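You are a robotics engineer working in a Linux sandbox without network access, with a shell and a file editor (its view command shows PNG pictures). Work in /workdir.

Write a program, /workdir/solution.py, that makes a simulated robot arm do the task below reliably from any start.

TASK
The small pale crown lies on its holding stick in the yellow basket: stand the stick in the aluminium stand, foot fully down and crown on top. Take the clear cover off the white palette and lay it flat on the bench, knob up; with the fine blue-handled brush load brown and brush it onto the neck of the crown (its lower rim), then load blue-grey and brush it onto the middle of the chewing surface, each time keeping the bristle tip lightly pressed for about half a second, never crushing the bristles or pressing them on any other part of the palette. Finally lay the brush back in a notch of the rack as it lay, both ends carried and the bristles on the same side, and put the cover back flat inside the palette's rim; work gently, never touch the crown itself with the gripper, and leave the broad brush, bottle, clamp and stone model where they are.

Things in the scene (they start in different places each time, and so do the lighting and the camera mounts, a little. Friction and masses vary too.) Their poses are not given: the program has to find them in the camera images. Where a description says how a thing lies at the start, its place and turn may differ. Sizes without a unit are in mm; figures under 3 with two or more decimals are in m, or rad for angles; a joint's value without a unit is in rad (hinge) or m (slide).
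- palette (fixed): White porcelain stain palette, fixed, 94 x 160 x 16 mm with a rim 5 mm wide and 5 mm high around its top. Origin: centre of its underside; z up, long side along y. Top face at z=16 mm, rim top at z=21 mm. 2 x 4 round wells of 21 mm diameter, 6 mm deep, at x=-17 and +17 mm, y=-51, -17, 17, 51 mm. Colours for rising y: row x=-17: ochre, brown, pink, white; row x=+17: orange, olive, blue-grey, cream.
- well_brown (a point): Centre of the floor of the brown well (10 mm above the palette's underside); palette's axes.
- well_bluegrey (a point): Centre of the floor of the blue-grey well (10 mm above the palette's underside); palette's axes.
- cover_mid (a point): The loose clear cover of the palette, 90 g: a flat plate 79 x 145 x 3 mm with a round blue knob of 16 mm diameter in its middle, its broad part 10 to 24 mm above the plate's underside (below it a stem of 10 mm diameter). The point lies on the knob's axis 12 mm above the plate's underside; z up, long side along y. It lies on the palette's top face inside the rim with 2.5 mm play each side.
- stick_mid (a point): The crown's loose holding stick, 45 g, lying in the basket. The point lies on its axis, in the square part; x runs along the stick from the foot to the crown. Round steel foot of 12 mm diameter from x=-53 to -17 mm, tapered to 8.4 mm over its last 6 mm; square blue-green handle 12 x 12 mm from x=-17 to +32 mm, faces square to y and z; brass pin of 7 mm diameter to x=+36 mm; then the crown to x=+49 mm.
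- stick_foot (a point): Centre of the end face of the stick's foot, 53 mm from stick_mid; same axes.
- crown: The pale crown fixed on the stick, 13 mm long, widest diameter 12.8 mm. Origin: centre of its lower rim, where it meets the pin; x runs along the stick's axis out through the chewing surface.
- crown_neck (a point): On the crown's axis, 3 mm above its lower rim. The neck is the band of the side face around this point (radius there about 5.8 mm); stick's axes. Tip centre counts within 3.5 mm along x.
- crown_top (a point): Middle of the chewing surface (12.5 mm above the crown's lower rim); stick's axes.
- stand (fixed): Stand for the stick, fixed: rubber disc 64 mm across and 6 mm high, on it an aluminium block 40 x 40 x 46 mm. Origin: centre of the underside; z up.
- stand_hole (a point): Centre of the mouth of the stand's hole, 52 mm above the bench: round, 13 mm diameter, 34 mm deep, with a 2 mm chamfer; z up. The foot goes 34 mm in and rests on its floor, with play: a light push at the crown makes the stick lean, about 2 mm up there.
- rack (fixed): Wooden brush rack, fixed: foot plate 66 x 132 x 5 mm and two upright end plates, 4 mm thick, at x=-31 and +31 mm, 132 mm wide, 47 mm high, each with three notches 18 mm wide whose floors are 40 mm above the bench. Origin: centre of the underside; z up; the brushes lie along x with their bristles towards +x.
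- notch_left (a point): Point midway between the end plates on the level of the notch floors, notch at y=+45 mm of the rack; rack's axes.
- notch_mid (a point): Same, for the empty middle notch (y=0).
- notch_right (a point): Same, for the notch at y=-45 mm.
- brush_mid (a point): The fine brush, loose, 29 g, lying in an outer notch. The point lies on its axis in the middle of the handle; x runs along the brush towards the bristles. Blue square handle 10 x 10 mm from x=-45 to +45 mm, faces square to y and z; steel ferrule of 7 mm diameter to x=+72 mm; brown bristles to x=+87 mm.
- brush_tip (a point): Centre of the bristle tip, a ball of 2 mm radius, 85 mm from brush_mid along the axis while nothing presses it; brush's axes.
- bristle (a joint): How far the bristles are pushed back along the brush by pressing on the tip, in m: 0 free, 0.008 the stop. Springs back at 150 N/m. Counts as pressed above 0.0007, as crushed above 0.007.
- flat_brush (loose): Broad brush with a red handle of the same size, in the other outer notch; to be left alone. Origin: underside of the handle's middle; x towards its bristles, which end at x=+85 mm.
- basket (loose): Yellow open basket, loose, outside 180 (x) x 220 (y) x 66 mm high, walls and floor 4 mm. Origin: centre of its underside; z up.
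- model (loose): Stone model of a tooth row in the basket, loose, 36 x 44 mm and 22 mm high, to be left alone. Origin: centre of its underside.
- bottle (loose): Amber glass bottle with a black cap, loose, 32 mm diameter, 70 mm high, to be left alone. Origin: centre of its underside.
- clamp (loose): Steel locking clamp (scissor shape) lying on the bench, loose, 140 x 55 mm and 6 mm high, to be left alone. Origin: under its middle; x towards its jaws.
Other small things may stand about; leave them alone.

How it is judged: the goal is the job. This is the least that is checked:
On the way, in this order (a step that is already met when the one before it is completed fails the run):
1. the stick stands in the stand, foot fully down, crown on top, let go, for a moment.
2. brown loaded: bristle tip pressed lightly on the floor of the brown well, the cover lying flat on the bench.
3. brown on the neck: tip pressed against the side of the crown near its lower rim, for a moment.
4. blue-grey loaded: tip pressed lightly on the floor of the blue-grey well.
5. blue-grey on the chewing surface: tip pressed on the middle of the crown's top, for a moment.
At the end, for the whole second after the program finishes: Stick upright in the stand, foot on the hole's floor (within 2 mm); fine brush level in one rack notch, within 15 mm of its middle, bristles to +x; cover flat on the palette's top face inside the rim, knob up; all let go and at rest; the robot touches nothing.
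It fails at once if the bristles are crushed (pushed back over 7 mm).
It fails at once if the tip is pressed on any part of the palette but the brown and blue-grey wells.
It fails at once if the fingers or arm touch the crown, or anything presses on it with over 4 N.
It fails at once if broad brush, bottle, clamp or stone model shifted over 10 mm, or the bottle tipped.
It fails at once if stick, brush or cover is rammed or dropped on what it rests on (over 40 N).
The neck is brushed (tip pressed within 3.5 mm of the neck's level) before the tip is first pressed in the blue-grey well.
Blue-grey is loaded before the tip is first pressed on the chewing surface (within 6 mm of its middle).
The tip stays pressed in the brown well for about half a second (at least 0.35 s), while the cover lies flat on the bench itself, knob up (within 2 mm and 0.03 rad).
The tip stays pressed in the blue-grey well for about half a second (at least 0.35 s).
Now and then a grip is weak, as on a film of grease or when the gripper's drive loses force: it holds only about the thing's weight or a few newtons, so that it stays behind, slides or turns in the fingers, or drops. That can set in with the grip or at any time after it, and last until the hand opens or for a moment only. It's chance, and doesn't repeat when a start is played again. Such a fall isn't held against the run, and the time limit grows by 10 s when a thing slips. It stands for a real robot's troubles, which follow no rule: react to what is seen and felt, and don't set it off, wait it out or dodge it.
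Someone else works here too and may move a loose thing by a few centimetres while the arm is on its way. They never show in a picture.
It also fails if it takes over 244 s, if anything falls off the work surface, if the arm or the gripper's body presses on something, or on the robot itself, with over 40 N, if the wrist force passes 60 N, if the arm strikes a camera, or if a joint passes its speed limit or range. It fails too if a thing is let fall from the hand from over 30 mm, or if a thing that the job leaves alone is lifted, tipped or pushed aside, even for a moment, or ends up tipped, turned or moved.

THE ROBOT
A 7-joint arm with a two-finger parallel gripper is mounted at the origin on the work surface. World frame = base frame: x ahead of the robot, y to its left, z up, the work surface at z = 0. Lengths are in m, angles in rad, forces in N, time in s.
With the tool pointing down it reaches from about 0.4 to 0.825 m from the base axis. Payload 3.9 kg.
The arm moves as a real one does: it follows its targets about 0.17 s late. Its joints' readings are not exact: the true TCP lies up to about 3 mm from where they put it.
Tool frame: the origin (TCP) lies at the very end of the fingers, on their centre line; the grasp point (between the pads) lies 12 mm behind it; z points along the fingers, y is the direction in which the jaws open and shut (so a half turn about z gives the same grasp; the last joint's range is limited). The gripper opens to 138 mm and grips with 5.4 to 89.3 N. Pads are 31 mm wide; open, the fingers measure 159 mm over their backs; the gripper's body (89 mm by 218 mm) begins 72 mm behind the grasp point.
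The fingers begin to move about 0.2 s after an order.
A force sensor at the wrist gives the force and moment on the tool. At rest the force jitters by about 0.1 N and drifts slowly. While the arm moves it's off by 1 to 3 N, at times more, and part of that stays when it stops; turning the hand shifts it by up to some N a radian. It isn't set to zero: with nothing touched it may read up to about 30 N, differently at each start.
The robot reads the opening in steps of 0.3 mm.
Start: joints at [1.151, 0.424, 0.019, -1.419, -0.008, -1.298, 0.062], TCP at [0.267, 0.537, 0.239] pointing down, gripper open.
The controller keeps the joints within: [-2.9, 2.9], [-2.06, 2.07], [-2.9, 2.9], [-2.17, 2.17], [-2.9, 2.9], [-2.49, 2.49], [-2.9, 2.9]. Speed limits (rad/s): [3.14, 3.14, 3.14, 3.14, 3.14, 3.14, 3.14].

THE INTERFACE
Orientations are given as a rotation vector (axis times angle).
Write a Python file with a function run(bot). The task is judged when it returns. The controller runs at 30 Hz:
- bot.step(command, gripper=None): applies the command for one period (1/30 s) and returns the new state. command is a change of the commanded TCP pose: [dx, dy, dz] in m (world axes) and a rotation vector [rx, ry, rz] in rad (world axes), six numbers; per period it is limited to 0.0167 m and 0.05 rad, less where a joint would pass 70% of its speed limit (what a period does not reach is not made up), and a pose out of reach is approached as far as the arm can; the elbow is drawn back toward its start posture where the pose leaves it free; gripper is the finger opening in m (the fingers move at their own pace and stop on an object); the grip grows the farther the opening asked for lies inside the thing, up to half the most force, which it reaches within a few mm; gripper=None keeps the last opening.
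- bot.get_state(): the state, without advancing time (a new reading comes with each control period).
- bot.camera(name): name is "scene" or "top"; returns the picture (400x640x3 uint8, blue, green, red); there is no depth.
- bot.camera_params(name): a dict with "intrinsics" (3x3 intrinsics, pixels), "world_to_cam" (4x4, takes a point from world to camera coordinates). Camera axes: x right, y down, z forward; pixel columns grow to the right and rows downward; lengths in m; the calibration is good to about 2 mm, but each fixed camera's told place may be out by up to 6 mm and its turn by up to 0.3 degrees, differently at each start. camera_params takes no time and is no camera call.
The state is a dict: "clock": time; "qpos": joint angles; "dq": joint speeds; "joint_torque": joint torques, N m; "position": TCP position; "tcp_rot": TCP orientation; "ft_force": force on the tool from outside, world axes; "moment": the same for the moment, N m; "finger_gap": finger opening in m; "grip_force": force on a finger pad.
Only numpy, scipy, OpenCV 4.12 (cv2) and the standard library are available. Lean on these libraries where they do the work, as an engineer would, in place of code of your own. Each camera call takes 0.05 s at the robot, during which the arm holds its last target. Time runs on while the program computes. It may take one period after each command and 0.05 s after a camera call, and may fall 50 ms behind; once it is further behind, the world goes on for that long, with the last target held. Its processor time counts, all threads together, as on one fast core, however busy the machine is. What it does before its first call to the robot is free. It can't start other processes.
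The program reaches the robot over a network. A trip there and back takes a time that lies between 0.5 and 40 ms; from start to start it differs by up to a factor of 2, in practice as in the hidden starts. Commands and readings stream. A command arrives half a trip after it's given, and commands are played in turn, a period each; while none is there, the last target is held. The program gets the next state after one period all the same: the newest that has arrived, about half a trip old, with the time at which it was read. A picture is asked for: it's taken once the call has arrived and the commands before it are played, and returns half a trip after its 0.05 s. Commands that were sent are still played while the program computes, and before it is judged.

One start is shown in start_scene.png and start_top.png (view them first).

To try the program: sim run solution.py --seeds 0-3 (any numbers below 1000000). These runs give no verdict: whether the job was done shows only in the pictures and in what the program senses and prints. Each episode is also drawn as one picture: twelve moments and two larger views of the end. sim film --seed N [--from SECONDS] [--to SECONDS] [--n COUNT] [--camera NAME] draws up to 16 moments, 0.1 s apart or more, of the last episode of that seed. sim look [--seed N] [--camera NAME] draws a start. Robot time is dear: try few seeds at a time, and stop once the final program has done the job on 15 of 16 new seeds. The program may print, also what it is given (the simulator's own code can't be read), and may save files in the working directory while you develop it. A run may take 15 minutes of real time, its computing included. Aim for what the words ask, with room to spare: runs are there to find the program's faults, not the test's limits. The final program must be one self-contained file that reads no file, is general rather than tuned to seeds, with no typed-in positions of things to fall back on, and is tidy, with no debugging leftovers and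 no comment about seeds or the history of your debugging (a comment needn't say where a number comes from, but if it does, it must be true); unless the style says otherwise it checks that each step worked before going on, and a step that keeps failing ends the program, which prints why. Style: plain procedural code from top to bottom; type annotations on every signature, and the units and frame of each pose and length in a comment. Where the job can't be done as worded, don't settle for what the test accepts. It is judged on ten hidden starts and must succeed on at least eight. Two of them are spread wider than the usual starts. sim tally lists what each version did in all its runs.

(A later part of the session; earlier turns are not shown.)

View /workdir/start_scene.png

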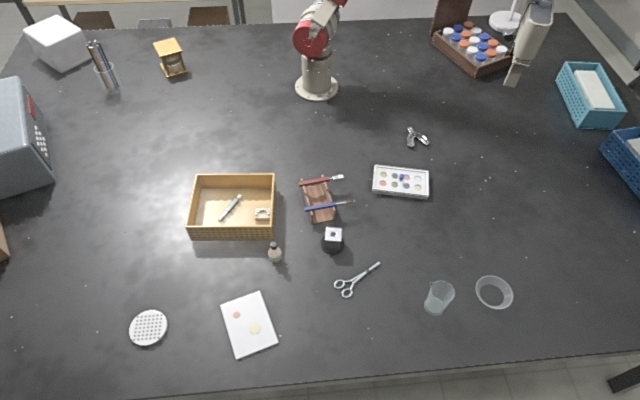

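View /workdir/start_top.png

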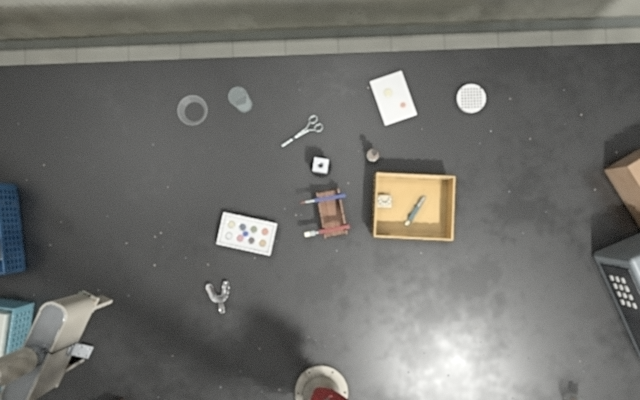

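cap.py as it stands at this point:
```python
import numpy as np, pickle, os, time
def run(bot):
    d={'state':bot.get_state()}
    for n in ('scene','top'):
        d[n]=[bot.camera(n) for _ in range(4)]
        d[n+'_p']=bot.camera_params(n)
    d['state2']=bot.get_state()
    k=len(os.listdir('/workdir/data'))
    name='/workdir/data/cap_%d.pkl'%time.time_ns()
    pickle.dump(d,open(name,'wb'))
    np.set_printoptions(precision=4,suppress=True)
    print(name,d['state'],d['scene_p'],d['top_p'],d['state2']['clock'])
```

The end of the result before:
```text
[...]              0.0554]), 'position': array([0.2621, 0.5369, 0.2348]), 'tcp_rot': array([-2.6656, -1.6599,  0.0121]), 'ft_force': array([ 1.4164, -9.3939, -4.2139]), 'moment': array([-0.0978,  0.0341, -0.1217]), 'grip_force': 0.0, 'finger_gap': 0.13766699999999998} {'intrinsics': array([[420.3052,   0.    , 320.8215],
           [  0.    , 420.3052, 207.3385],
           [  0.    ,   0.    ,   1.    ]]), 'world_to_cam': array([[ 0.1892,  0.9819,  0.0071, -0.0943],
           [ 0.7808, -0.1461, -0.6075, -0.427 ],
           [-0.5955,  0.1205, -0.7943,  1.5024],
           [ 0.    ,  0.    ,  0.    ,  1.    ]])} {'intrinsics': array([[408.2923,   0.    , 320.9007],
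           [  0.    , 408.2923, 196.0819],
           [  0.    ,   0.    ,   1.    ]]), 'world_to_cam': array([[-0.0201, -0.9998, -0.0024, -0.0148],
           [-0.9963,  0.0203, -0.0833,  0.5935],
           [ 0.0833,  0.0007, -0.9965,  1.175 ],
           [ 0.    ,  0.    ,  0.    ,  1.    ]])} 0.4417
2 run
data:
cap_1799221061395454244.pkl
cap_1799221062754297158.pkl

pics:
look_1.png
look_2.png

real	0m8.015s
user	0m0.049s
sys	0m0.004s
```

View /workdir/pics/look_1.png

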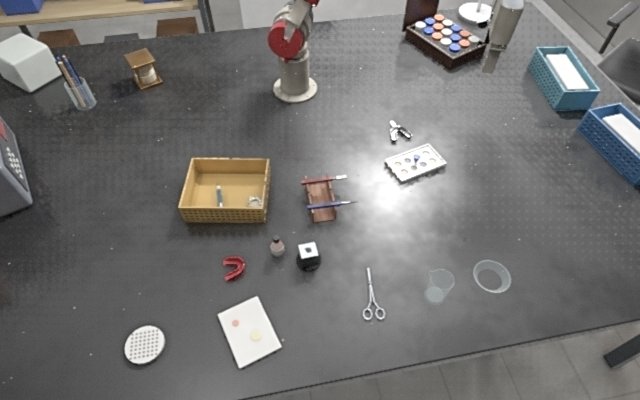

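```bash
cd /workdir; mv data/cap_1799221062754297158.pkl data/s0.pkl; mv data/cap_1799221061395454244.pkl data/s1.pkl
sed -i 's/    print(name.*/    print(name)/' cap.py
sim run cap.py --seeds 2-23 > cap.log; python3 - <<'E'
import re,os
t=open('cap.log').read()
for s,n in re.findall(r'seed (\d+):.*?(/workdir/data/cap_\d+.pkl)',t,re.S): os.rename(n,f'data/s{s}.pkl')
import pickle,cv2,numpy as np
for cam,(x0,y0,x1,y1) in (('top',(160,70,520,310)),('scene',(140,110,500,350))):
  for h in (0,1):
    ims=[]
    for s in range(h*12,h*12+12):
        d=pickle.load(open(f'data/s{s}.pkl','rb'))
        im=cv2.resize(d[cam][0][y0:y1,x0:x1],None,fx=1.5,fy=1.5,interpolation=cv2.INTER_CUBIC);cv2.putText(im,str(s),(5,20),0,.7,(0,255,255),2);ims.append(im)
    cv2.imwrite(f'm_{cam}{h}.png',np.vstack([np.hstack(ims[i:i+3]) for i in range(0,12,3)]))
E
```

View /workdir/m_top0.png

View /workdir/m_top1.png

View /workdir/m_scene0.png

View /workdir/m_scene1.png

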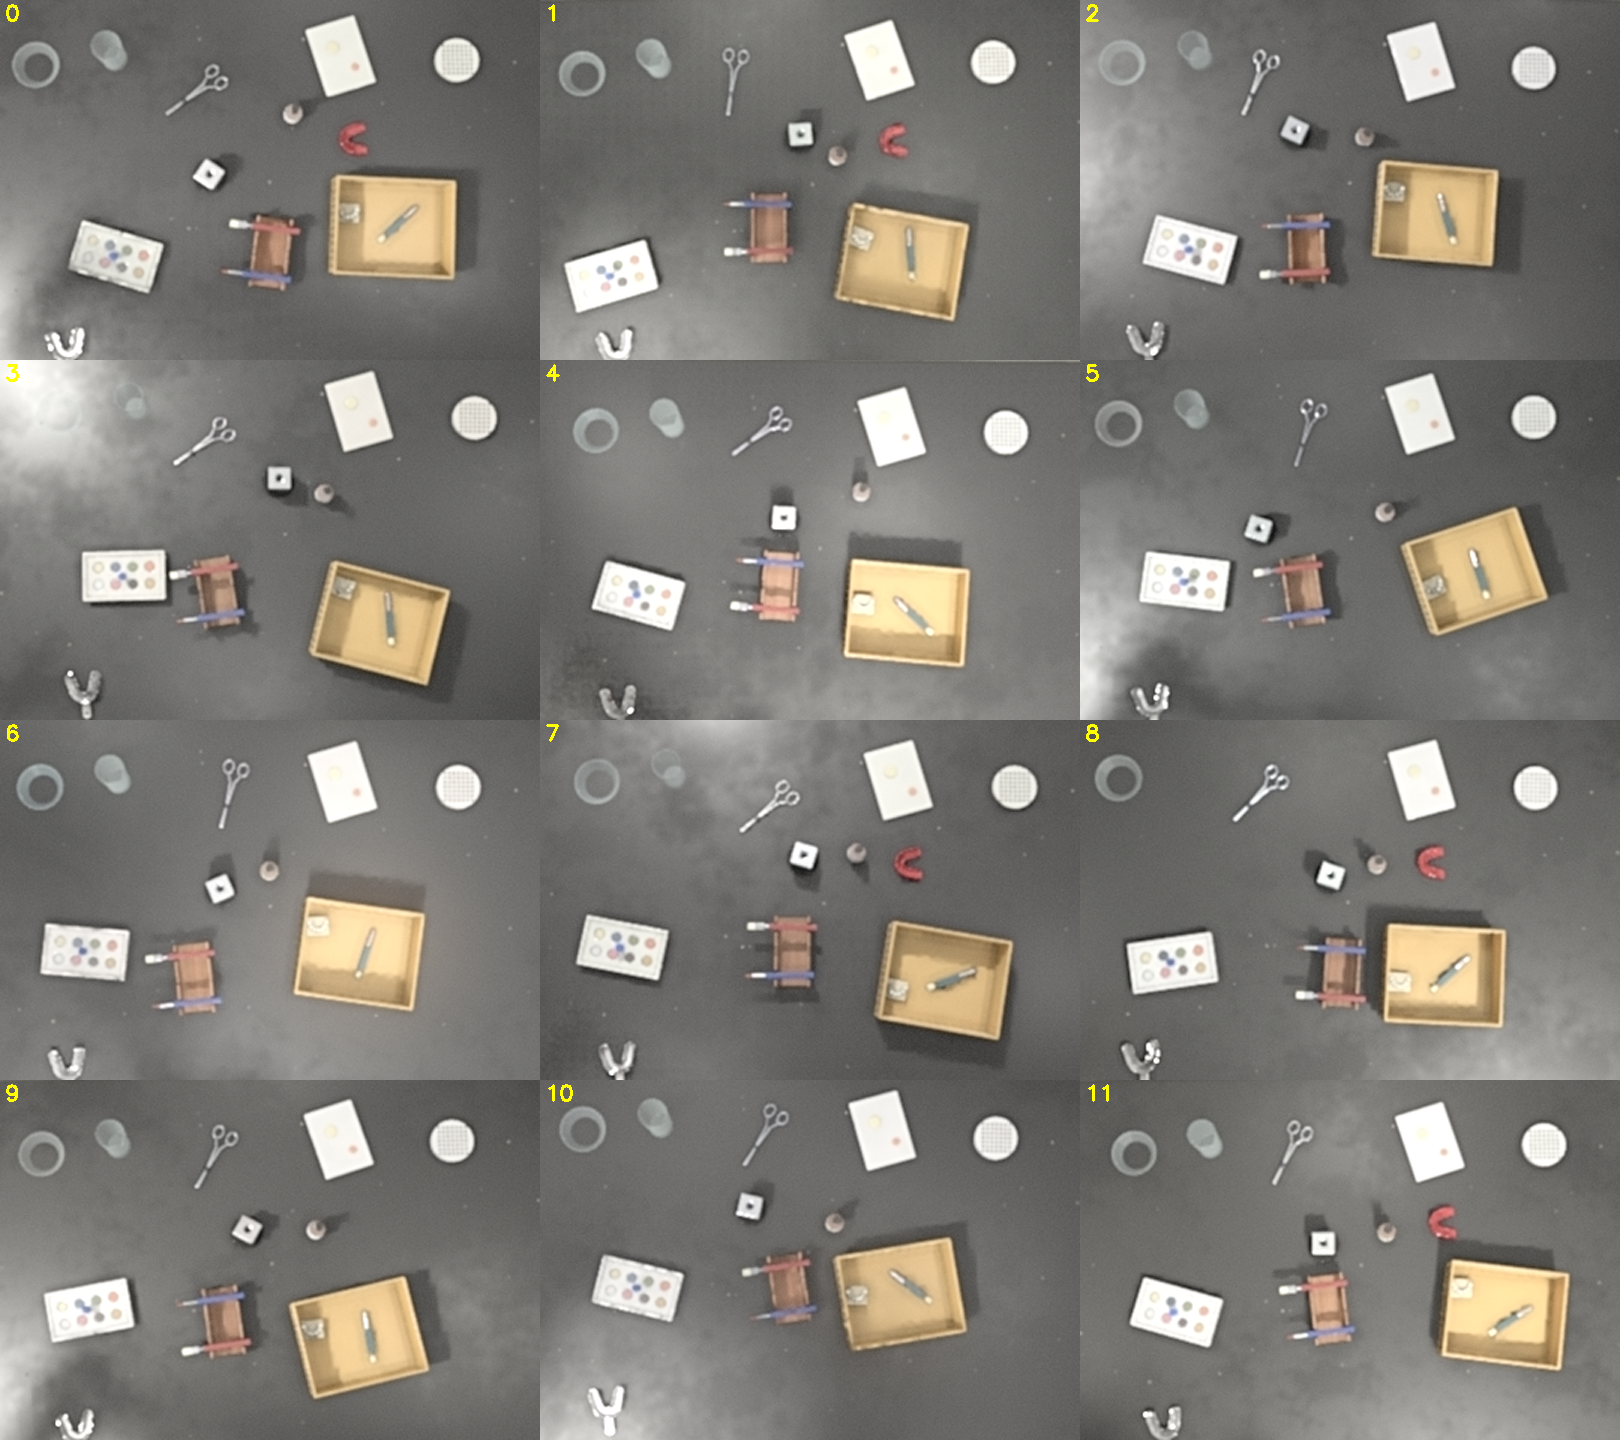

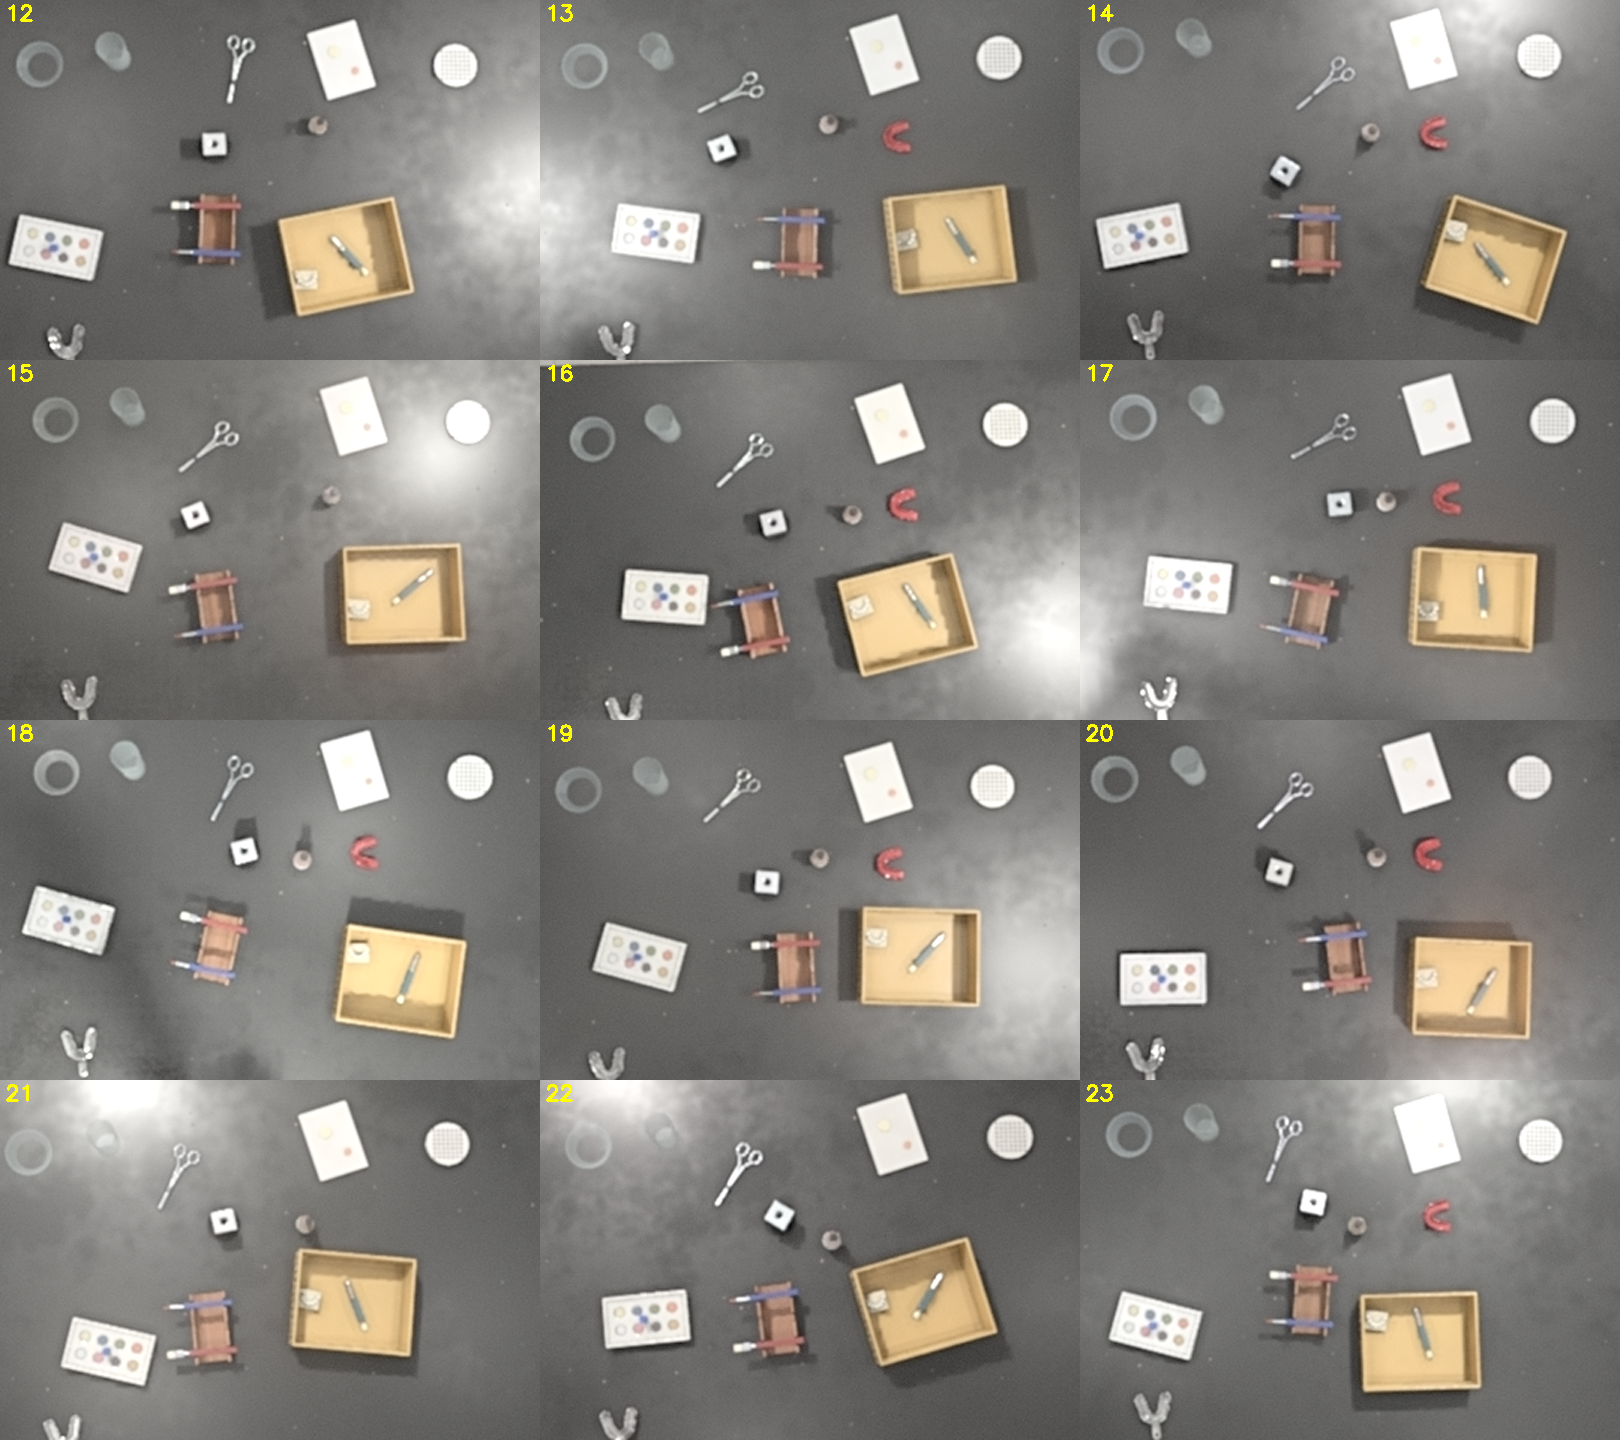

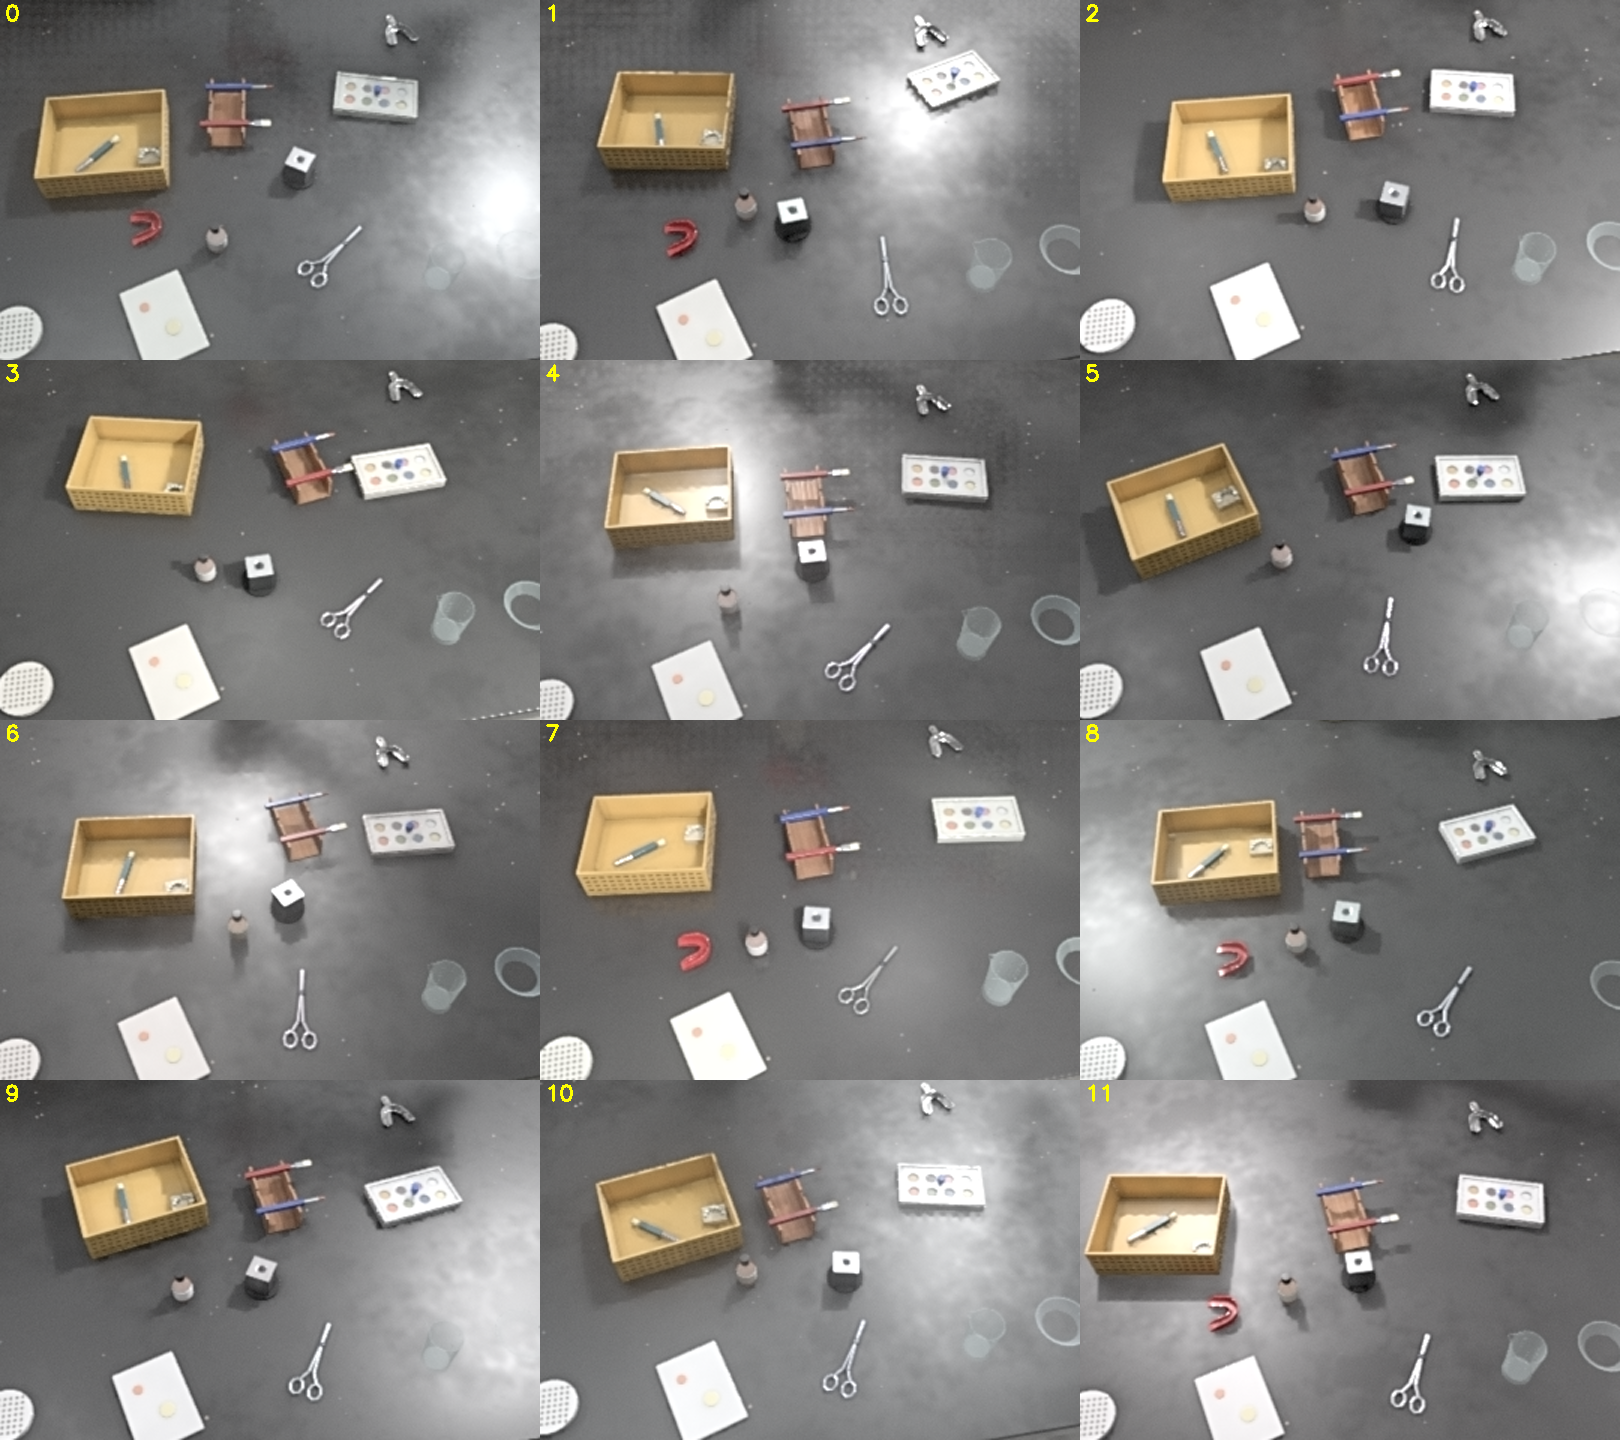

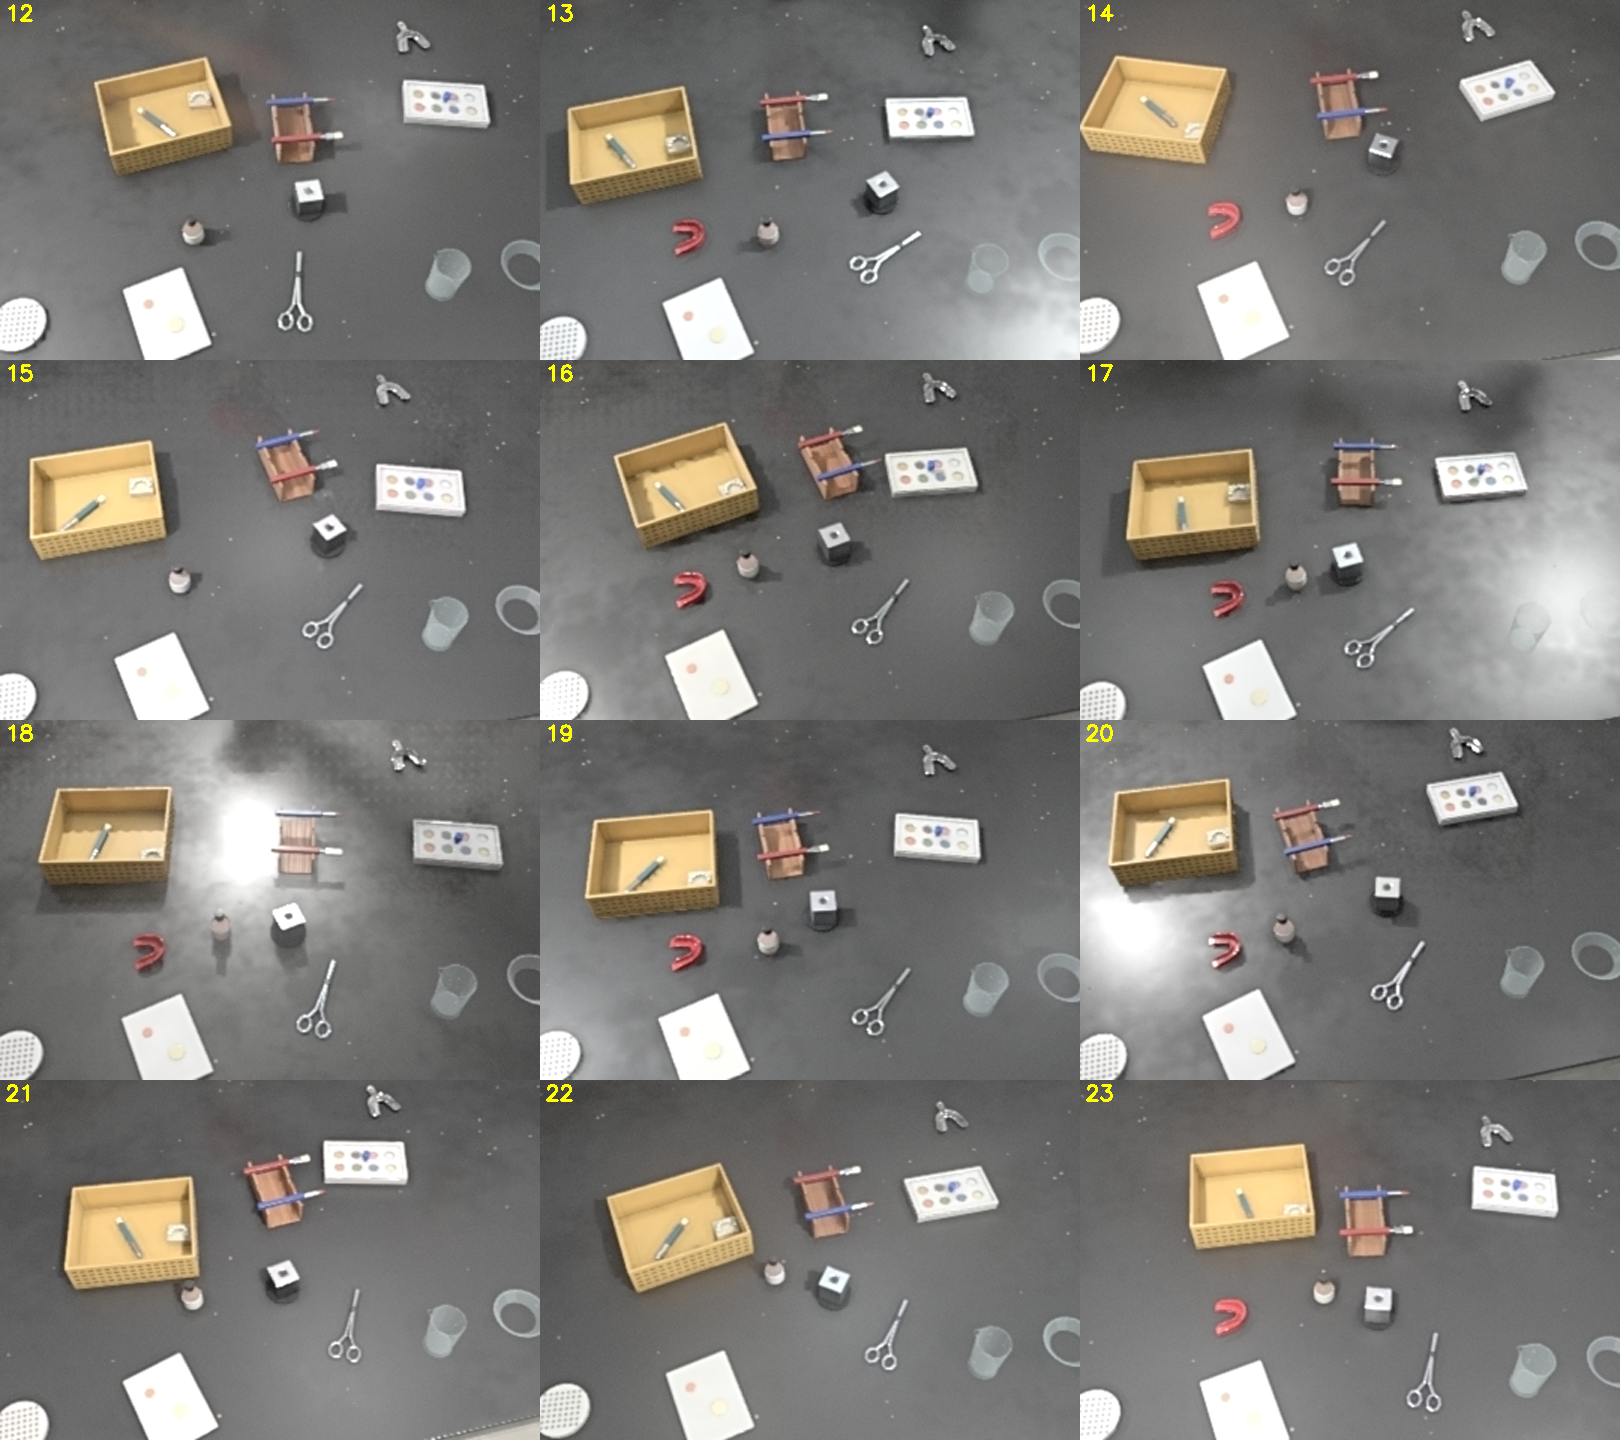

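```bash
cd /workdir; cat > ex1.py <<'E'
import numpy as np, pickle
from scipy.spatial.transform import Rotation as Ro
def run(bot):
    s=bot.get_state(); P=[s['position'].copy(),Ro.from_rotvec(s['tcp_rot'])]
    log=[];pics=[];tag=['']
    def step(d,g=None):
        P[0]=P[0]+d[:3];P[1]=Ro.from_rotvec(d[3:])*P[1]
        s=bot.step(d,g);log.append(dict(s,cp=P[0].copy(),cr=P[1].as_rotvec(),tag=tag[0]));return s
    def wait(n,g=None):
        for _ in range(n): s=step(np.zeros(6),g)
        return s
    def mv(p,R=None,v=.2,w=.6,lin=False):
        d=np.r_[np.array(p)-P[0],(R*P[1].inv()).as_rotvec() if R is not None else np.zeros(3)]
        n=int(max(np.linalg.norm(d[:3])/v,np.linalg.norm(d[3:])/w)*30*(1 if lin else 1.5))+1
        u=np.linspace(0,1,n+1); u=u if lin else u*u*(3-2*u)
        for k in np.diff(u): step(d*k)
    def pic(n):
        wait(15);pics.append(dict(name=n,state=bot.get_state(),**{c:np.mean([bot.camera(c) for _ in range(2)],0).astype('f4') for c in('scene','top')}))
    def ori(az,tilt): # tool leans so that it points along az
        return Ro.from_euler('ZY',[az,np.pi-tilt])
    pic('home')
    R0=P[1]
    print(R0.as_matrix())
    mv([.6,.2,.15],ori(-np.pi/2-.5,0));pic('down')
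    wait(30,.04);pic('down40')
    mv([.6,.2,.15],ori(-np.pi/2,1.1));pic('tilt')
    wait(30,0);pic('tilt0')
    mv([.55,.0,.2],ori(-np.pi/2+.8,1.2));wait(30,.05);pic('tilt2')
    mv([.55,-.2,.2],ori(-np.pi/2,.7));pic('tilt3')
    mv([.52,-.2,.15],ori(-np.pi/2+1.4,.4));pic('tilt4')
    mv([.5,0,.15],ori(-np.pi/2,-.7));pic('tilt5')
    mv([.62,.22,.1],ori(-np.pi/2,0));wait(30,0);mv([.62,.22,.05]);pic('low')
    tag[0]='rest';wait(60)
    for v in (.001,.003,.01):
        for ax in (2,1):
            for sg in (-1,-1,1):
                tag[0]=f'{v} {ax} {sg}'
                p=P[0].copy();p[ax]+=sg*max(.002,v);mv(p,v=v,lin=True);wait(25)
    tag[0]='app';mv([.62,.22,.012]);s=wait(20);f0=s['ft_force']
    tag[0]='touch'
    for i in range(300):
        s=step(np.array([0,0,-.003/30,0,0,0]))
        if s['ft_force'][2]-f0[2]>8:break
    wait(20);mv(P[0]+[0,0,.004],v=.003,lin=True);wait(20)
    pickle.dump(dict(log=log,pics=pics,cams={c:bot.camera_params(c) for c in('scene','top')}),open('/workdir/data/ex1.pkl','wb'))
E
time sim run ex1.py --seeds 2; ls pics
```

```text
seed 2: ran (80.05 s, 0.12 s of it while the program computed)
  peaks (forces smoothed over 0.04 s; joint_speed as a share of its limit): {'wrist_N': 12.07, 'joint_speed': 0.61}
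  printed:
    [[ 0.44115302  0.897402   -0.00732558]
     [ 0.89741314 -0.44118188 -0.0028642 ]
     [-0.00580225 -0.00531052 -0.99996907]]
seed 2 drawn, picture: /workdir/pics/film_25_2.png
1 run
film_25_2.png
look_1.png
look_2.png

real	2m43.378s
user	0m0.049s
sys	0m0.008s
```

View /workdir/pics/film_25_2.png

```bash
cd /workdir; python3 -c "import matplotlib" ; cat > v1.py <<'E'
import pickle,cv2,numpy as np
from scipy.spatial.transform import Rotation as Ro
d=pickle.load(open('data/ex1.pkl','rb'))
for c in('scene','top'):
    K=d['cams'][c]['intrinsics'];T=d['cams'][c]['world_to_cam'];ims=[]
    for p in d['pics'][1:]:
        s=p['state'];R=Ro.from_rotvec(s['tcp_rot']).as_matrix()
        def pr(x):
            u=K@(T[:3,:3]@x+T[:3,3]);return u[:2]/u[2]
        u=pr(s['position']-R[:,2]*.05).astype(int);h=65;f=4
        im=cv2.resize(cv2.getRectSubPix(p[c].astype('u1'),(2*h+1,2*h+1),(float(u[0]),float(u[1]))),None,fx=f,fy=f,interpolation=cv2.INTER_CUBIC)
        for sg in(-1,1):
            q=(pr(s['position']+sg*R[:,1]*s['finger_gap']/2)-u+h+.5)*f
            cv2.circle(im,tuple(q.astype(int).tolist()),2,(0,0,255),-1)
        cv2.putText(im,p['name'],(5,20),0,.7,(0,255,255),2);ims.append(im)
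    cv2.imwrite(f'v_{c}.png',np.vstack([np.hstack(ims[i:i+3]) for i in(0,3,6)]))
E
python3 v1.py
```

View /workdir/v_scene.png

View /workdir/v_top.png

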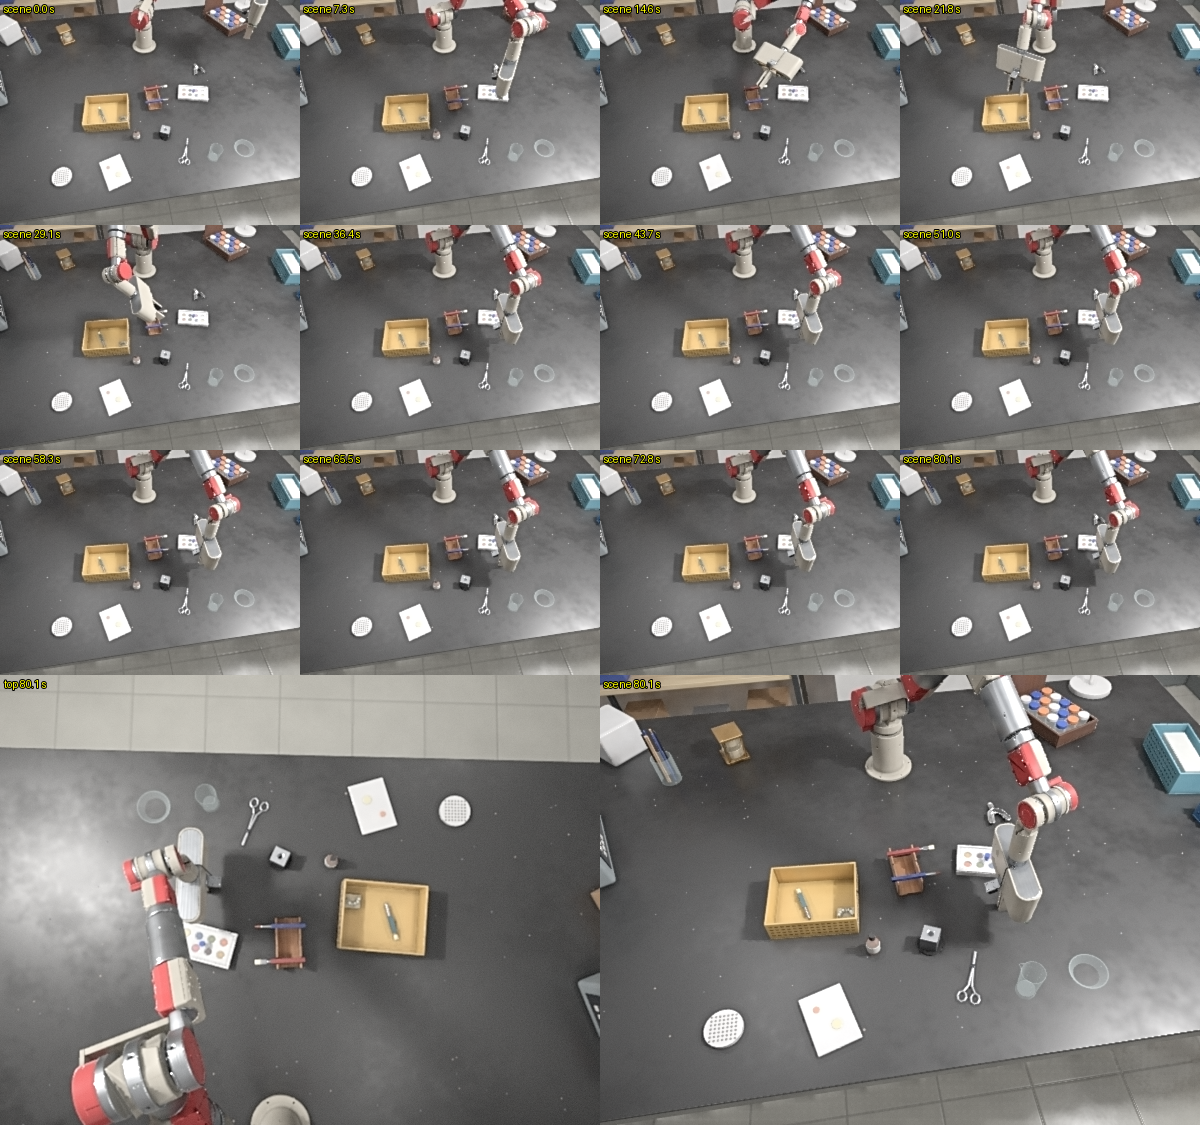

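```text
Traceback (most recent call last):
  File "<string>", line 1, in <module>
    import matplotlib
ModuleNotFoundError: No module named 'matplotlib'
```

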